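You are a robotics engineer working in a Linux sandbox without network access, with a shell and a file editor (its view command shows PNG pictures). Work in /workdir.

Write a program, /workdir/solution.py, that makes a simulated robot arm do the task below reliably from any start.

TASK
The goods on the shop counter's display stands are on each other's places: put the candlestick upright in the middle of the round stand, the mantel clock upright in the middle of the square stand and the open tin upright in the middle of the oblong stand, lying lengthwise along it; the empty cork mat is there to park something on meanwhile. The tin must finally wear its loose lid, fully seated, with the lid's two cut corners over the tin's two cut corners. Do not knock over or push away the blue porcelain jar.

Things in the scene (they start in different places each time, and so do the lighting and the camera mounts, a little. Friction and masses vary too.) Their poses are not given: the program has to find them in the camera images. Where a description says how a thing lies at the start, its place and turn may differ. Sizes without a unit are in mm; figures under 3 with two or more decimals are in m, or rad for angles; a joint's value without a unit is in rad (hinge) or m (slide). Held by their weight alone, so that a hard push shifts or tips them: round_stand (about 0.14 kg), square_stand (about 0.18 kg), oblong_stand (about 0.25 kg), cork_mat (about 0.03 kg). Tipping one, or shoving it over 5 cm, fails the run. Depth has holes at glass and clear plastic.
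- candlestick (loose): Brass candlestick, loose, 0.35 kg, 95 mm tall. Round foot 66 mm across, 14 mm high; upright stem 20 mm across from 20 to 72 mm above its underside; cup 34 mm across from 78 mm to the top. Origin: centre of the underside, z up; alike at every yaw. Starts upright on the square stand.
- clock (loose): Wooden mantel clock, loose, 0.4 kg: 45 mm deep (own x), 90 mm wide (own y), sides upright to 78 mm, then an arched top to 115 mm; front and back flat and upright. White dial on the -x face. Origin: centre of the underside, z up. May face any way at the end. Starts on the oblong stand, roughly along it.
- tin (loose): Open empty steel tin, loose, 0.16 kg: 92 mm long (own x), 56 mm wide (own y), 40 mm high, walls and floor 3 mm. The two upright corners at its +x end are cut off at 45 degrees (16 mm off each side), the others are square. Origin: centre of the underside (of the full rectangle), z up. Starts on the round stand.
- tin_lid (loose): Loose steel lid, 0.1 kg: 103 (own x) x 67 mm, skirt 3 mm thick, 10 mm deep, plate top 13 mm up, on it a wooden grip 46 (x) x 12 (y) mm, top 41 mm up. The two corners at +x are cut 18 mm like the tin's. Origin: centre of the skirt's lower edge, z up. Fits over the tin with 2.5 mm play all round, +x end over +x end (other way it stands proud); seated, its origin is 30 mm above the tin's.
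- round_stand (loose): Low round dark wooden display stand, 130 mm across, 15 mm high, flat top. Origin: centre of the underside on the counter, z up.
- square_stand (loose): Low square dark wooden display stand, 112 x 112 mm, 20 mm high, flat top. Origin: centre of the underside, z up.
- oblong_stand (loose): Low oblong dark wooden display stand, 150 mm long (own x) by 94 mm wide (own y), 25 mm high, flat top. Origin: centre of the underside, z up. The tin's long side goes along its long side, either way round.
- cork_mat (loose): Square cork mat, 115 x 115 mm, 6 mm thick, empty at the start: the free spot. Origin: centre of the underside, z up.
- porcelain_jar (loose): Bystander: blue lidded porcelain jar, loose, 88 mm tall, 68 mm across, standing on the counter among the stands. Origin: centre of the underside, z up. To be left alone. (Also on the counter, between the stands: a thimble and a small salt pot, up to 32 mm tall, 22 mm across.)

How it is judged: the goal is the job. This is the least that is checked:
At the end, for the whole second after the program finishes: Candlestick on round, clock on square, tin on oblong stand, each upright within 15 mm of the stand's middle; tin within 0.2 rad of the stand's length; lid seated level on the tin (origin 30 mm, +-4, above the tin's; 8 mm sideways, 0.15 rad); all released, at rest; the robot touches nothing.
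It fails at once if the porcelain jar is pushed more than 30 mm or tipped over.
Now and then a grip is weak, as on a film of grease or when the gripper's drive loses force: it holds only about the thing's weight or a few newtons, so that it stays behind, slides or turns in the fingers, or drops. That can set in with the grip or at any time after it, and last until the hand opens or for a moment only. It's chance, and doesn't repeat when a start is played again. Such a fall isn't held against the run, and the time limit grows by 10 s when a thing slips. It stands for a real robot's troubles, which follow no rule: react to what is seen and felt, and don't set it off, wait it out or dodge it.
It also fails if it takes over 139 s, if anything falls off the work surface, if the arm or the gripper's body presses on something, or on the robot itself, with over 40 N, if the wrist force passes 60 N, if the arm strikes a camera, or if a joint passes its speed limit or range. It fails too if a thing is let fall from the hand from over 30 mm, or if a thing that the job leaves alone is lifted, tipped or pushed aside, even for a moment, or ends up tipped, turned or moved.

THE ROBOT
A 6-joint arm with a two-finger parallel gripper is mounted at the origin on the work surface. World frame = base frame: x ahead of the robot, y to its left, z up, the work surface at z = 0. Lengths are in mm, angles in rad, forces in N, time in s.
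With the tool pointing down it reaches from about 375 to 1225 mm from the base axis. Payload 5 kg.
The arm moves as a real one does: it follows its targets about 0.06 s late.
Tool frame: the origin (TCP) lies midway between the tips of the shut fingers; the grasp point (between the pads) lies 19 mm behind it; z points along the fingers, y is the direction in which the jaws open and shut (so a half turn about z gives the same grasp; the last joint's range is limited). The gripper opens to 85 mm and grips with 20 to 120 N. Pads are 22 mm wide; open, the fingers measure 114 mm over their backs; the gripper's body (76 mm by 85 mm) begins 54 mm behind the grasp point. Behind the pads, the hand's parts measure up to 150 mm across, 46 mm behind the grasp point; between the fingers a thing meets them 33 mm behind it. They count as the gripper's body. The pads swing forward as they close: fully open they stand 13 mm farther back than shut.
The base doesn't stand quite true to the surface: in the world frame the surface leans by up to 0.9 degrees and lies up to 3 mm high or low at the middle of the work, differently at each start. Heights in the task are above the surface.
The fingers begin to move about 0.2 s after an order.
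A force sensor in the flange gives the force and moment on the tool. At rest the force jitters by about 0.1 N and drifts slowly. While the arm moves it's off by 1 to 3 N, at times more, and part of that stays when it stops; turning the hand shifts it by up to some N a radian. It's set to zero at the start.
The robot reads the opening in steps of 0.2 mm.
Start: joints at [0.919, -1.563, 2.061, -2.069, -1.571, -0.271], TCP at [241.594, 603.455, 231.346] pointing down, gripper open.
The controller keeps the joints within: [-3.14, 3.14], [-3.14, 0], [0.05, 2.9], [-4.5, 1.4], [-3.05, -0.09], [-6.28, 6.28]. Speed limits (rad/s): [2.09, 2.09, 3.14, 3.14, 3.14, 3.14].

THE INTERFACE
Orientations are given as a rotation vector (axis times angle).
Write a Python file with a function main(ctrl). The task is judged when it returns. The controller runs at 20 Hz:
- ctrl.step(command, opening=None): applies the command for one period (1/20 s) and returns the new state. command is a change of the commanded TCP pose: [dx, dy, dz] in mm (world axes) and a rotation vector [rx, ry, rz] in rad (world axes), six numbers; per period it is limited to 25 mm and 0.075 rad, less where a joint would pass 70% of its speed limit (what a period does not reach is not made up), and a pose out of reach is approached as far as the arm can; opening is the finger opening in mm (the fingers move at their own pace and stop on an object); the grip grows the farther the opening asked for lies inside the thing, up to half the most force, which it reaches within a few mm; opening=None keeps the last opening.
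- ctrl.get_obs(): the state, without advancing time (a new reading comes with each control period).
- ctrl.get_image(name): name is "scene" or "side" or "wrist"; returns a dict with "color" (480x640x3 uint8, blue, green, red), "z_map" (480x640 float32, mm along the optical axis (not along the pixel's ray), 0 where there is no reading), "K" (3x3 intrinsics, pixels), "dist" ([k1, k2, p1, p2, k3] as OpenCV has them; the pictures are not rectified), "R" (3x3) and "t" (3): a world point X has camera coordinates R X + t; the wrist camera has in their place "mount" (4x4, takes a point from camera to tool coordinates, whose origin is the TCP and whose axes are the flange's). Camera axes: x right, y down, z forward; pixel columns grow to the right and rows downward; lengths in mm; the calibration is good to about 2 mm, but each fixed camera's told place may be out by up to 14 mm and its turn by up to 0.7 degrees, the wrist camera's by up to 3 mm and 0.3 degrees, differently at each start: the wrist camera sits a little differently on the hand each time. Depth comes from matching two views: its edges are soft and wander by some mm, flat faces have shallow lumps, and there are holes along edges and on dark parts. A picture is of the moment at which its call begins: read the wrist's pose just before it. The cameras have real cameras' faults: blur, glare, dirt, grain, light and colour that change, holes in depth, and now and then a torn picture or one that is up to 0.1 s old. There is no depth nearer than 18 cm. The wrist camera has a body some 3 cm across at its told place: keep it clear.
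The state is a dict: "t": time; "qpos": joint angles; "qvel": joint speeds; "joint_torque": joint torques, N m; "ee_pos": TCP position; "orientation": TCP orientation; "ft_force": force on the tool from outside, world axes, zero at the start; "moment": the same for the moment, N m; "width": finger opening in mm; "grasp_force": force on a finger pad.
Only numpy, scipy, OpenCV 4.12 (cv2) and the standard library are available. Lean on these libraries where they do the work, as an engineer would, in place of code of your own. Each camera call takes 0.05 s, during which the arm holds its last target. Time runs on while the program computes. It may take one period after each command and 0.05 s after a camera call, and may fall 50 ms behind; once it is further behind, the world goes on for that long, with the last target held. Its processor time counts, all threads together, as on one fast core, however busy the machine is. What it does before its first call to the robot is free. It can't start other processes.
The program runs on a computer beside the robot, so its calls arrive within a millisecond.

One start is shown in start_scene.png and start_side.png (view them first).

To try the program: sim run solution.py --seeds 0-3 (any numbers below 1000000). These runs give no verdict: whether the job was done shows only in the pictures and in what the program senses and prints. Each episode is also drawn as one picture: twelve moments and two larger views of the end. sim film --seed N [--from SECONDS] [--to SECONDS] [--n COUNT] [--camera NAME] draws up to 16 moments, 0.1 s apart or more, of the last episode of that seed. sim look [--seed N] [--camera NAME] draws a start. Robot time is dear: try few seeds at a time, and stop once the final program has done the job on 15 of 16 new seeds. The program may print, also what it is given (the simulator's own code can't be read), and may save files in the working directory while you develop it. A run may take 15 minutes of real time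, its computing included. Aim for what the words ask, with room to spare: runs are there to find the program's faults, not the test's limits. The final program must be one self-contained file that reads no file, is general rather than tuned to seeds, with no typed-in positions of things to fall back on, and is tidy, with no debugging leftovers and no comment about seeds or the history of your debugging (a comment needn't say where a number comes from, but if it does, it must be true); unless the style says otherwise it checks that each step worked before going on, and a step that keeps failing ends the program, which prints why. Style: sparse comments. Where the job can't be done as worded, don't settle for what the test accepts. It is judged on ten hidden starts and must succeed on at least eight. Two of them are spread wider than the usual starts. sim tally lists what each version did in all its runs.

View /workdir/start_scene.png

View /workdir/start_side.png

```bash
cd /workdir; ls -la; sim --help; sim run --help; sim look --help; sim film --help; nproc; python3 -c "import matplotlib"; python3 --version
```

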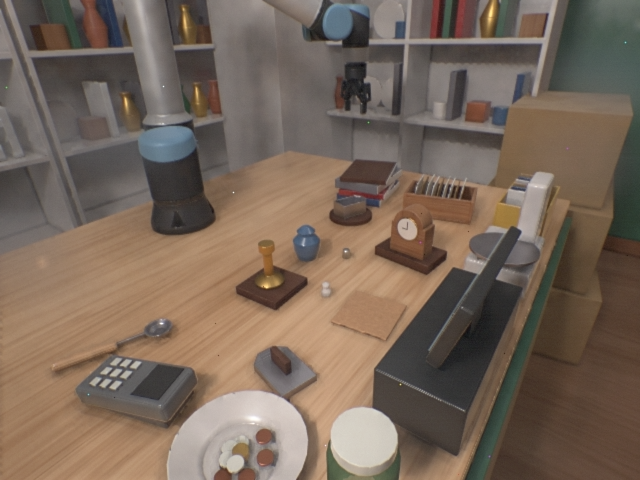

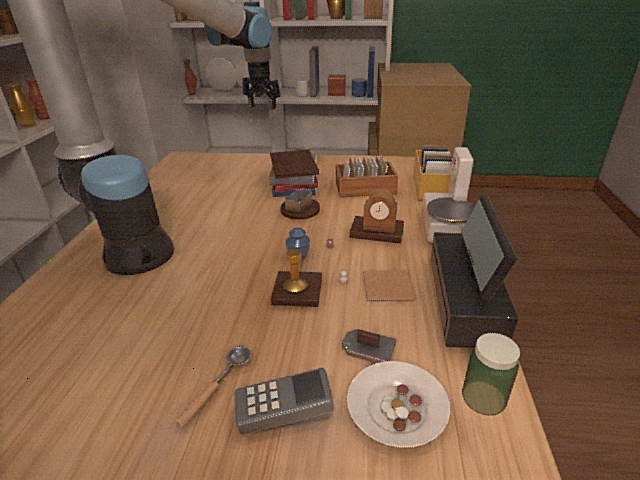

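```text
total 912
drwxr-xr-x  3 agent agent   4096 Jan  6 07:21 .
drwxr-xr-x 23 root  root    4096 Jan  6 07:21 ..
drwxr-xr-x  2 agent agent   4096 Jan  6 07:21 pics
-rw-r--r--  1 agent agent 390999 Jan  1  1970 start_scene.png
-rw-r--r--  1 agent agent 528134 Jan  1  1970 start_side.png
usage: sim [-h] {run,look,film,tally} ...

positional arguments:
  {run,look,film,tally}

options:
  -h, --help            show this help message and exit
usage: sim run [-h] [--seeds SEEDS] [--film] program

positional arguments:
  program

options:
  -h, --help     show this help message and exit
  --seeds SEEDS
  --film
usage: sim look [-h] [--seed SEED] [--camera CAMERA]

options:
  -h, --help       show this help message and exit
  --seed SEED
  --camera CAMERA
usage: sim film [-h] [--seed SEED] [--from START] [--to STOP] [--n N]
                [--camera CAMERA]

options:
  -h, --help       show this help message and exit
  --seed SEED
  --from START
  --to STOP
  --n N
  --camera CAMERA
4
Python 3.13.15
Traceback (most recent call last):
  File "<string>", line 1, in <module>
    import matplotlib
ModuleNotFoundError: No module named 'matplotlib'
```

```bash
cd /workdir; for s in 1 2 3 4 5 6; do sim look --seed $s --camera side; done; sim look --seed 1 --camera wrist; ls pics; sim tally
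```

```text
picture: /workdir/pics/look_1.png
picture: /workdir/pics/look_2.png
picture: /workdir/pics/look_3.png
picture: /workdir/pics/look_4.png
picture: /workdir/pics/look_5.png
picture: /workdir/pics/look_6.png
picture: /workdir/pics/look_7.png
look_1.png
look_2.png
look_3.png
look_4.png
look_5.png
look_6.png
look_7.png
no runs yet
```

```bash
cd /workdir; python3 -c "
import cv2,numpy as np
im=[cv2.imread(f'pics/look_{i}.png') for i in range(1,7)]
print(im[0].shape)
cv2.imwrite('m.png',np.vstack([np.hstack(im[:3]),np.hstack(im[3:])]))"
```

View /workdir/m.png

View /workdir/pics/look_7.png

```text
(480, 640, 3)
```

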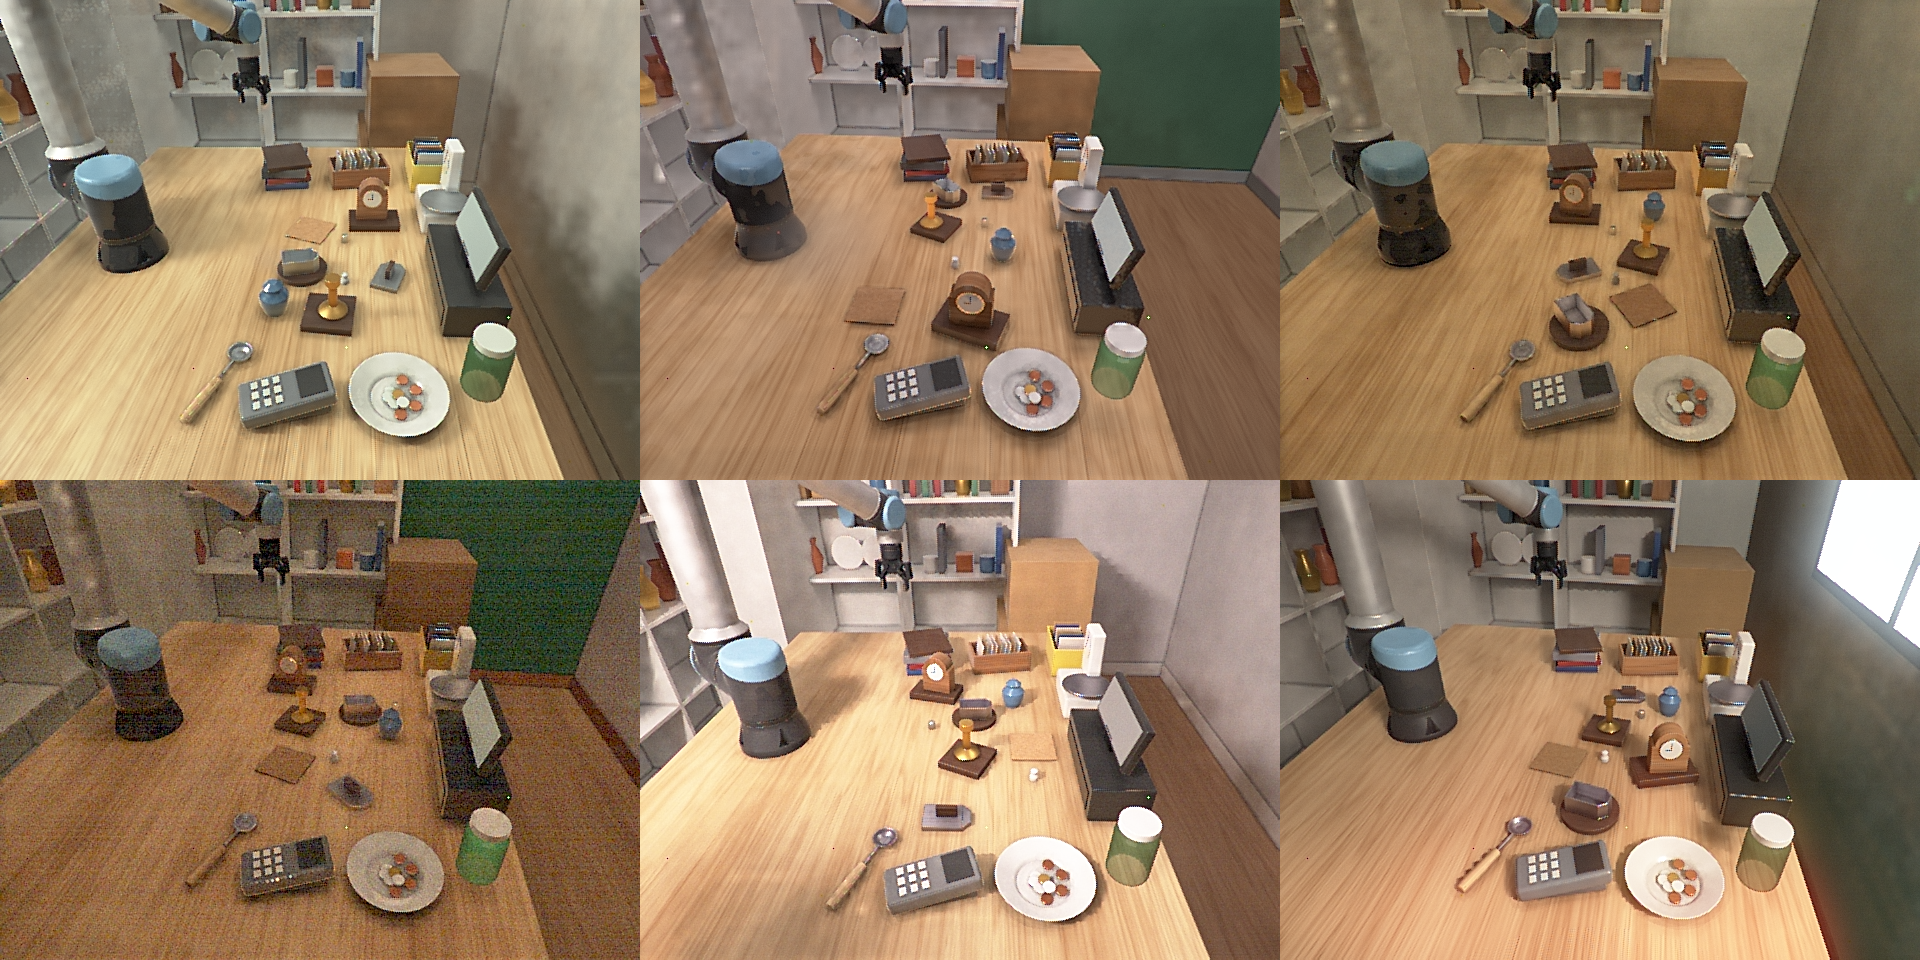

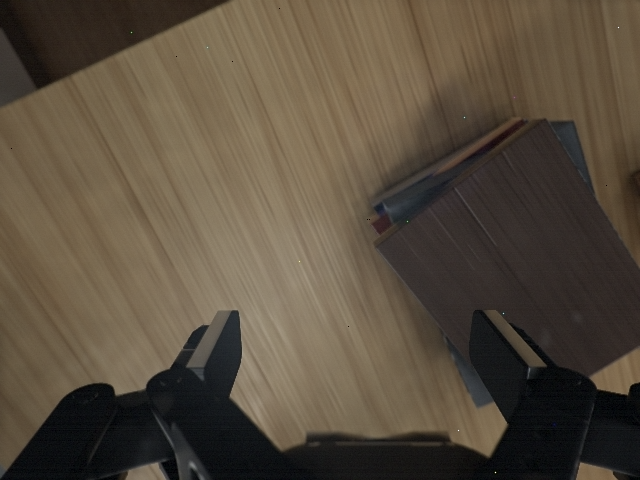

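```bash
cd /workdir; mkdir -p data; cat > probe.py <<'E'
import numpy as np, pickle
from scipy.spatial.transform import Rotation as Rot
np.set_printoptions(precision=3,suppress=True)
def main(ctrl):
    o=ctrl.get_obs(); print(o); print(Rot.from_rotvec(o['orientation']).as_matrix())
    d={}
    for n in ['scene','side','wrist']:
        im=ctrl.get_image(n); d[n]=im
        print(n,{k:v for k,v in im.items() if k not in('color','z_map')})
    d['obs']=o
    pickle.dump(d,open('data/p0.pkl','wb'))
E
sim run probe.py --seeds 0
```

```text
seed 0: ran (1.45 s)
  peaks (forces smoothed over 0.04 s; joint_speed as a share of its limit): {'wrist_N': 0.02, 'joint_speed': 0.0}
  printed:
    {'t': 0.0, 'qpos': array([ 0.919, -1.563,  2.061, -2.069, -1.571, -0.271]), 'qvel': array([ 0.001, -0.   , -0.   , -0.002, -0.001, -0.   ]), 'joint_torque': array([ -0.016, -42.689, -41.308,  -4.103,  -0.009,   0.003]), 'ee_pos': array([241.593, 603.442, 231.336]), 'orientation': array([-2.602, -1.761, -0.   ]), 'ft_force': array([0., 0., 0.]), 'moment': array([-0.   , -0.001,  0.001]), 'grasp_force': 0.0, 'width': 85.32000000000001}
    [[ 0.372  0.928  0.   ]
     [ 0.928 -0.372  0.   ]
     [ 0.     0.    -1.   ]]
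    scene {'K': array([[391.97,   0.  , 324.31],
           [  0.  , 391.51, 243.04],
           [  0.  ,   0.  ,   1.  ]]), 'dist': array([-0.053,  0.058,  0.   ,  0.   , -0.019]), 'R': array([[ 0.821,  0.571,  0.006],
           [ 0.294, -0.415, -0.861],
           [-0.489,  0.709, -0.509]]), 't': array([-435.521, -105.261, 1186.285])}
    side {'K': array([[432.113,   0.   , 324.153],
           [  0.   , 431.567, 239.787],
           [  0.   ,   0.   ,   1.   ]]), 'dist': array([-0.056,  0.064,  0.001,  0.001, -0.021]), 'R': array([[ 0.996,  0.09 ,  0.003],
           [ 0.05 , -0.53 , -0.846],
           [-0.074,  0.843, -0.533]]), 't': array([-533.488,   13.548, 1207.248])}
    wrist {'K': array([[392.59,   0.  , 325.17],
           [  0.  , 392.01, 239.06],
           [  0.  ,   0.  ,   1.  ]]), 'dist': array([-0.051,  0.064,  0.   ,  0.002, -0.022]), 'mount': array([[  -0.   ,   -0.957,   -0.29 ,   73.993],
           [   1.   ,    0.   ,   -0.001,  -13.402],
           [   0.001,   -0.29 ,    0.957, -142.907],
           [   0.   ,    0.   ,    0.   ,    1.   ]])}
1 run
```

```bash
cd /workdir; cat > v0.py <<'E'
import numpy as np,cv2,pickle
d=pickle.load(open('data/p0.pkl','rb'))
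out=[]
for n in ['scene','side']:
    im=d[n]; print(-im['R'].T@im['t'])
    u,v=np.meshgrid(np.arange(640.),np.arange(480.))
    r=cv2.undistortPoints(np.stack([u,v],-1).reshape(-1,1,2),im['K'],im['dist']).reshape(-1,2)
    z=im['z_map'].ravel(); P=(np.c_[r*z[:,None],z]-im['t'])@im['R']
    ok=(z>0)&(P[:,0]>200)&(P[:,0]<1100)&(abs(P[:,1])<750)&(P[:,2]<330)
    P=P[ok];c=im['color'].reshape(-1,3)[ok];o=np.argsort(P[:,2]);P=P[o];c=c[o]
    A=np.zeros((450,750,3),np.uint8);H=np.zeros((450,750),np.uint8)
    i=((P[:,0]-200)/2).astype(int);j=((P[:,1]+750)/2).astype(int)
    A[i,j]=c;H[i,j]=np.clip(P[:,2]+20,1,255)
    out.append(np.hstack([cv2.dilate(A,np.ones((2,2))),cv2.applyColorMap(cv2.dilate(H,np.ones((3,3))),cv2.COLORMAP_TURBO)]))
cv2.imwrite('m.png',np.vstack(out))
E
python3 v0.py
```

View /workdir/m.png

```text
[ 968.41781762 -635.82744686  515.67471983]
[ 620.23254377 -962.72032398  656.29436586]
```

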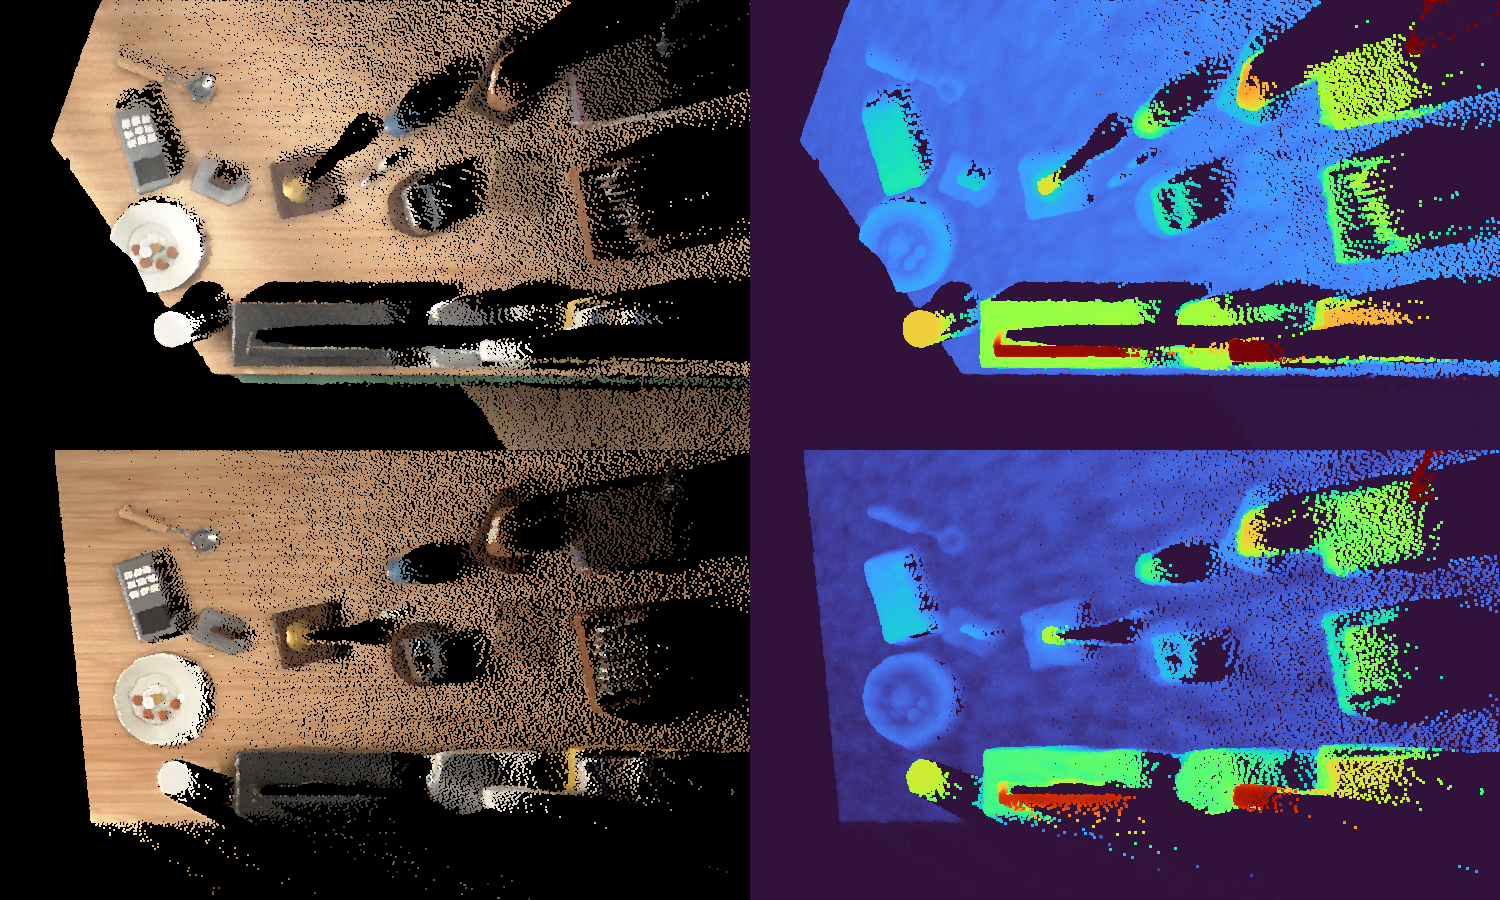

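```bash
cd /workdir; cat > probe.py <<'E'
import numpy as np, pickle, glob
from scipy.spatial.transform import Rotation as Rot
def down(yaw): return Rot.from_euler('z',yaw)*Rot.from_euler('x',np.pi)
def main(ctrl):
    o=ctrl.get_obs(); S={'p':o['ee_pos'].copy(),'r':Rot.from_rotvec(o['orientation'])}
    def move(p,r):
        d=np.array(p,float)-S['p']; w=(r*S['r'].inv()).as_rotvec()
        n=int(max(np.linalg.norm(d)/18*1.57,np.linalg.norm(w)/.07*1.57,6))
        s=(1-np.cos(np.linspace(0,np.pi,n+1)))/2
        for k in np.diff(s): ctrl.step(np.r_[d*k,w*k])
        S['p']=np.array(p,float);S['r']=r
        for i in range(6):
            o=ctrl.step(np.zeros(6))
        print(np.round(o['ee_pos']-p,2),(Rot.from_rotvec(o['orientation'])*r.inv()).magnitude(),o['ft_force'].round(2),o['t'])
    shots=[]
    def shot():
        o=ctrl.get_obs(); im=ctrl.get_image('wrist'); im['obs']=o; shots.append(im)
    for y in [330,150,-30,-210]:
        move([570,y,300],down(np.pi/2)); shot(); shot()
    for x,y in [(520,-250),(520,0),(520,250)]:
        move([x,y,200],down(0)); shot(); shot()
    pickle.dump(shots,open('data/s%d.pkl'%len(glob.glob('data/s*.pkl')),'wb'))
E
sim run probe.py --seeds 0; for s in 1 2 3 4 5; do sim run probe.py --seeds $s | head -1; done; ls data
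```

```text
seed 0: ran (12.05 s)
  peaks (forces smoothed over 0.04 s; joint_speed as a share of its limit): {'wrist_N': 2.29, 'joint_speed': 0.41}
  printed:
    [0.02 0.01 0.02] 7.16914082985219e-05 [-3.47  0.52 -0.65] 2.15
    [ 0.   -0.01  0.02] 8.966788243153478e-05 [-3.02  0.26 -0.25] 3.3
    [ 0.   -0.03  0.  ] 0.00010143085255377578 [-3.37  0.44 -0.42] 4.45
    [-0.01 -0.   -0.02] 7.87793100411709e-05 [-3.67  0.14 -0.15] 5.6
    [0.   0.01 0.01] 3.126345215527703e-05 [ 7.3  -6.58 -0.14] 7.75
    [0.   0.03 0.02] 4.6289524287299823e-05 [ 6.62 -7.42 -0.11] 9.2
    [0.01 0.04 0.02] 5.421111039653507e-05 [ 6.96 -6.82 -0.01] 10.65
seed 0 drawn, picture: /workdir/pics/film_2_0.png
1 run
seed 1: ran (12.05 s)
seed 2: ran (12.05 s)
seed 3: ran (12.05 s)
seed 4: ran (12.05 s)
seed 5: ran (12.05 s)
p0.pkl
s0.pkl
s1.pkl
s2.pkl
s3.pkl
s4.pkl
s5.pkl
```

```bash
cd /workdir; cat > util.py <<'E'
import numpy as np,cv2,pickle
from scipy.spatial.transform import Rotation as Rot
def cloud(im):
    o=im['obs'];T=np.eye(4);T[:3,:3]=Rot.from_rotvec(o['orientation']).as_matrix();T[:3,3]=o['ee_pos'];T=T@im['mount']
    u,v=np.meshgrid(np.arange(640.),np.arange(480.))
    r=cv2.undistortPoints(np.stack([u,v],-1).reshape(-1,1,2),im['K'],im['dist']).reshape(-1,2)
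    z=im['z_map'].ravel(); P=np.c_[r*z[:,None],z]@T[:3,:3].T+T[:3,3]
    return P.reshape(480,640,3),im['z_map']>0
def hcol(h,ok,lo=-10,hi=60):
    c=cv2.applyColorMap(np.clip((h-lo)/(hi-lo)*255,0,255).astype(np.uint8),cv2.COLORMAP_TURBO);c[~ok]=0;return c
E
cat > v1.py <<'E'
from util import *
import sys
S=pickle.load(open(f'data/s{sys.argv[1]}.pkl','rb'))
rows=[]
for k in map(int,sys.argv[2:]):
    P,ok=cloud(S[k]); rows.append(np.vstack([S[k]['color'],hcol(P[...,2],ok)]))
cv2.imwrite(f'm{sys.argv[1]}.png',np.hstack(rows))
E
python3 v1.py 0 2 6 10; python3 v1.py 4 2 6 10
```

View /workdir/m0.png

View /workdir/m4.png

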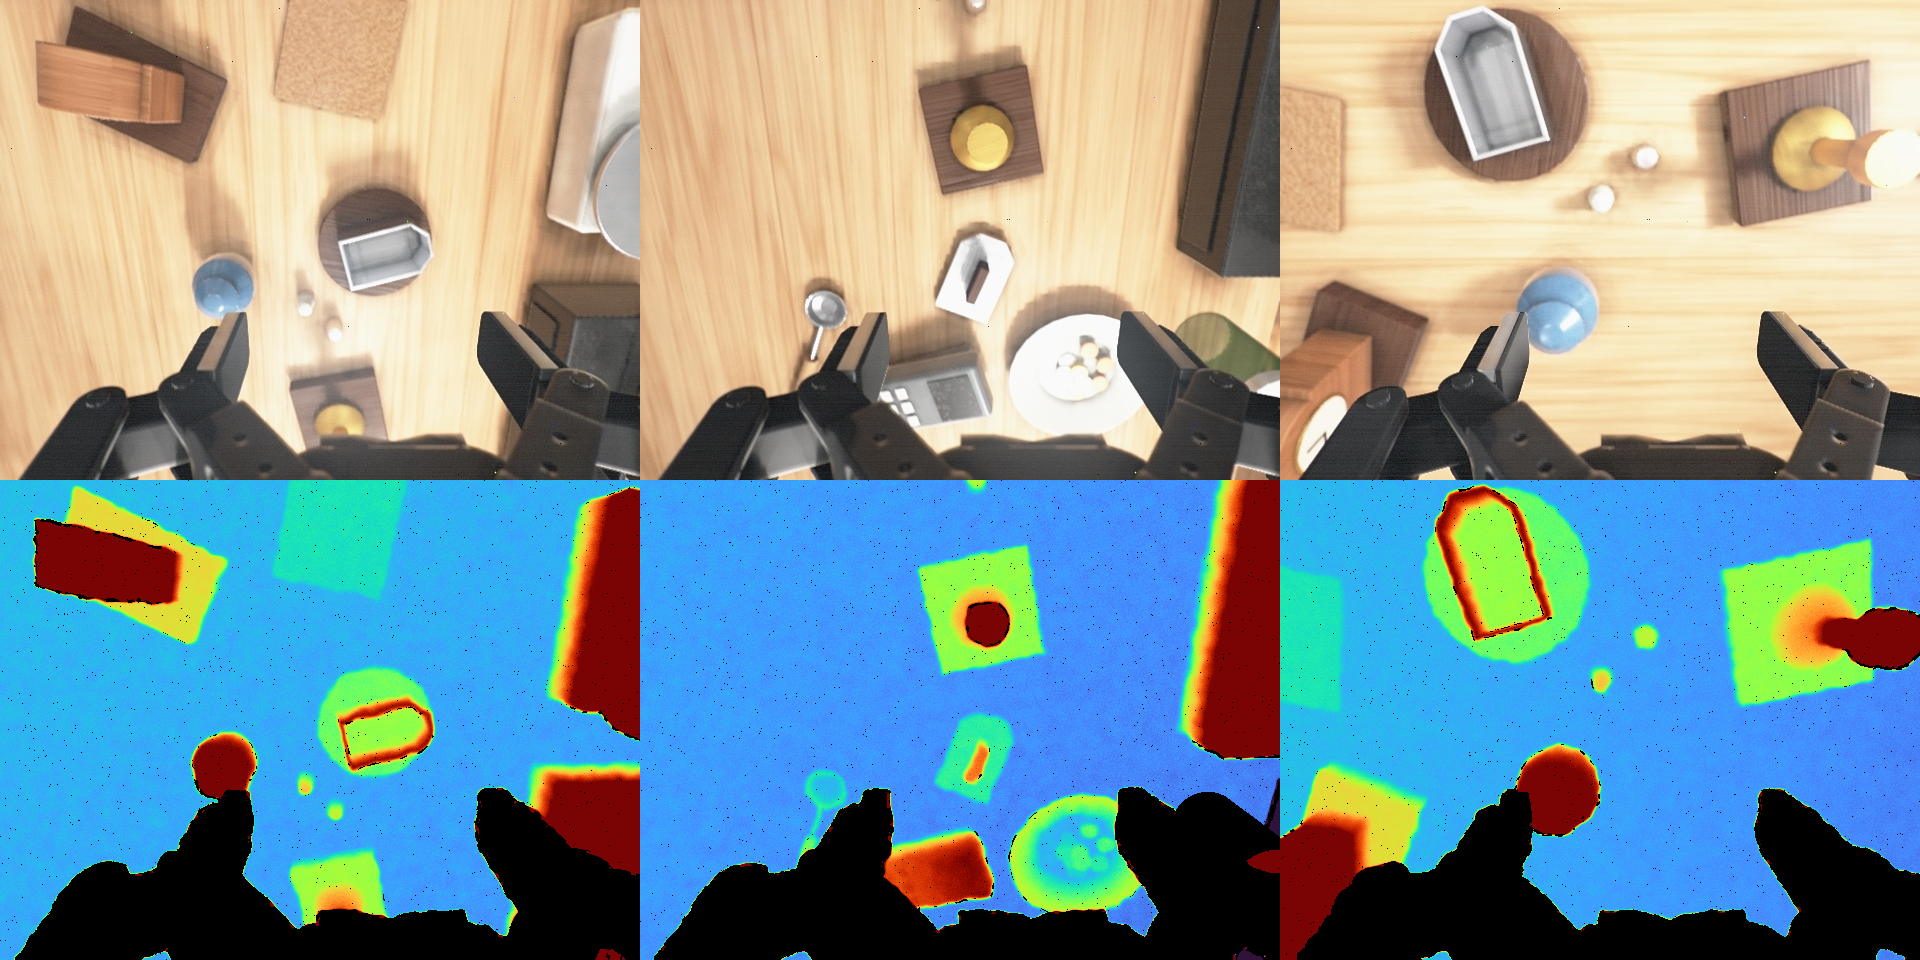

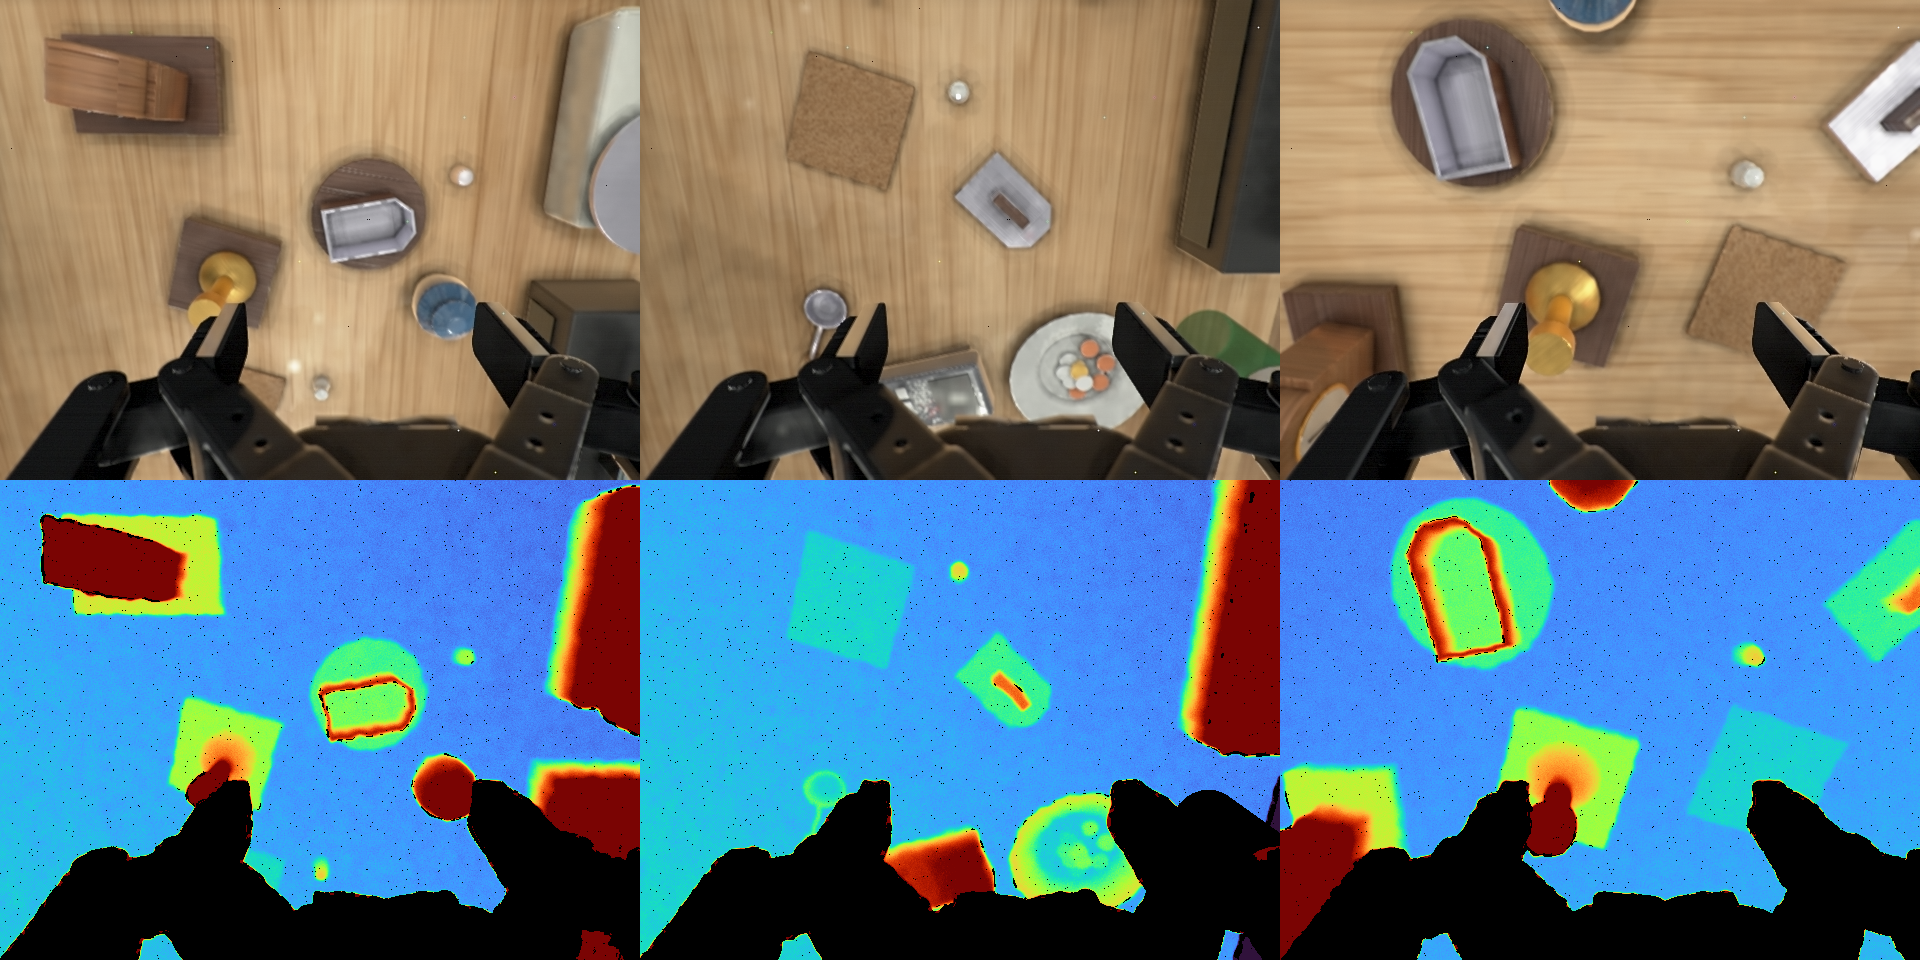

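```bash
cd /workdir; cat > v2.py <<'E'
from util import *
def plane(P):
    P=P[abs(P[:,2])<25]; A=np.c_[P[:,0]-570,P[:,1],np.ones(len(P))]; k=np.ones(len(P),bool)
    for t in (8,5,3,2,2,2):
        c=np.linalg.lstsq(A[k],P[k,2],rcond=None)[0]; r=P[:,2]-A@c; k=abs(r)<t
    return c,r[k].std(),k.mean()
maps=[]
for s in range(6):
    S=pickle.load(open(f'data/s{s}.pkl','rb'))
    H=np.full((330,520),-20.)
    for k in range(0,14,2):
        P,ok=cloud(S[k]); P=P[ok]; c,sd,f=plane(P[::7])
        d=(S[k]['z_map']-S[k+1]['z_map'])[ok&(S[k+1]['z_map']>0)]
        print(s,k,np.round(np.degrees(c[:2]),2),round(c[2]+c[1]*S[k]['obs']['ee_pos'][1]*0,1),round(sd,2),round(f,2),'frame diff',np.median(abs(d)).round(2),np.median(d).round(2))
        if k<8:
            h=P[:,2]-np.c_[P[:,0]-570,P[:,1],np.ones(len(P))]@c
            i=((P[:,0]-280)/2).astype(int);j=((P[:,1]+520)/2).astype(int);m=(i>=0)&(i<330)&(j>=0)&(j<520)
            np.maximum.at(H,(i[m],j[m]),h[m])
    maps.append(hcol(H,H>-20,-5,145))
cv2.imwrite('m.png',np.vstack([np.hstack(maps[:3]),np.hstack(maps[3:])]))
E
python3 v2.py
```

View /workdir/m.png

```text
0 0 [-0.13  0.34] 5.8 0.84 0.82 frame diff 0.92 0.01
0 2 [-0.17  0.28] 5.4 0.84 0.83 frame diff 0.88 -0.01
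0 4 [-0.21  0.23] 4.7 0.84 0.86 frame diff 0.87 -0.01
0 6 [-0.25  0.2 ] 3.9 0.84 0.84 frame diff 0.87 -0.02
0 8 [-0.06  0.58] 5.1 0.76 0.81 frame diff 0.76 -0.0
0 10 [0.   0.61] 4.7 0.75 0.79 frame diff 0.77 -0.0
0 12 [0.06 0.68] 3.9 0.76 0.75 frame diff 0.8 -0.02
1 0 [-0.65 -0.2 ] 0.5 0.84 0.85 frame diff 0.92 -0.01
1 2 [-0.68 -0.28] 0.1 0.85 0.84 frame diff 0.88 0.0
1 4 [-0.72 -0.31] -0.6 0.84 0.79 frame diff 0.87 -0.0
1 6 [-0.77 -0.34] -1.5 0.84 0.77 frame diff 0.89 -0.01
1 8 [-0.79 -0.13] -0.7 0.76 0.77 frame diff 0.77 0.01
1 10 [-0.71 -0.09] -0.3 0.76 0.75 frame diff 0.77 -0.02
1 12 [-0.65 -0.02] -0.3 0.76 0.82 frame diff 0.8 -0.01
2 0 [0.42 0.52] -1.2 0.84 0.82 frame diff 0.93 -0.02
2 2 [0.39 0.47] -1.4 0.84 0.84 frame diff 0.88 0.01
2 4 [0.35 0.41] -1.9 0.84 0.86 frame diff 0.88 0.0
2 6 [0.3  0.39] -2.5 0.85 0.81 frame diff 0.89 0.02
2 8 [0.15 0.31] -2.6 0.76 0.78 frame diff 0.77 -0.0
2 10 [0.22 0.35] -1.4 0.76 0.85 frame diff 0.76 0.01
2 12 [0.29 0.42] -0.5 0.76 0.77 frame diff 0.8 -0.01
3 0 [0.84 0.07] 0.7 0.84 0.87 frame diff 0.92 0.03
3 2 [0.82 0.02] 0.2 0.85 0.87 frame diff 0.88 0.01
3 4 [ 0.78 -0.02] -0.5 0.85 0.83 frame diff 0.87 -0.01
3 6 [ 0.73 -0.04] -1.3 0.85 0.76 frame diff 0.88 -0.01
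3 8 [0.77 0.23] -0.4 0.77 0.67 frame diff 0.77 -0.01
3 10 [0.85 0.26] -0.3 0.76 0.71 frame diff 0.77 0.0
3 12 [0.9  0.35] -0.7 0.76 0.85 frame diff 0.8 -0.0
4 0 [-0.43 -0.33] 4.7 0.83 0.86 frame diff 0.93 -0.01
4 2 [-0.46 -0.38] 4.2 0.84 0.87 frame diff 0.87 0.01
4 4 [-0.51 -0.43] 3.4 0.84 0.82 frame diff 0.87 -0.01
4 6 [-0.56 -0.45] 2.5 0.84 0.83 frame diff 0.86 -0.01
4 8 [-0.59 -0.24] 2.5 0.75 0.8 frame diff 0.75 0.01
4 10 [-0.53 -0.2 ] 2.9 0.76 0.78 frame diff 0.77 0.01
4 12 [-0.47 -0.13] 2.9 0.76 0.8 frame diff 0.81 0.01
5 0 [0.15 0.65] -0.8 0.84 0.86 frame diff 0.92 0.0
5 2 [0.12 0.61] -1.1 0.85 0.84 frame diff 0.89 0.02
5 4 [0.08 0.58] -1.5 0.85 0.81 frame diff 0.88 -0.02
5 6 [0.03 0.56] -2.0 0.85 0.79 frame diff 0.88 -0.02
5 8 [0.   0.56] -2.2 0.76 0.78 frame diff 0.76 -0.02
5 10 [0.07 0.6 ] -1.4 0.77 0.79 frame diff 0.78 -0.01
5 12 [0.13 0.67] -1.0 0.77 0.85 frame diff 0.81 0.02
```

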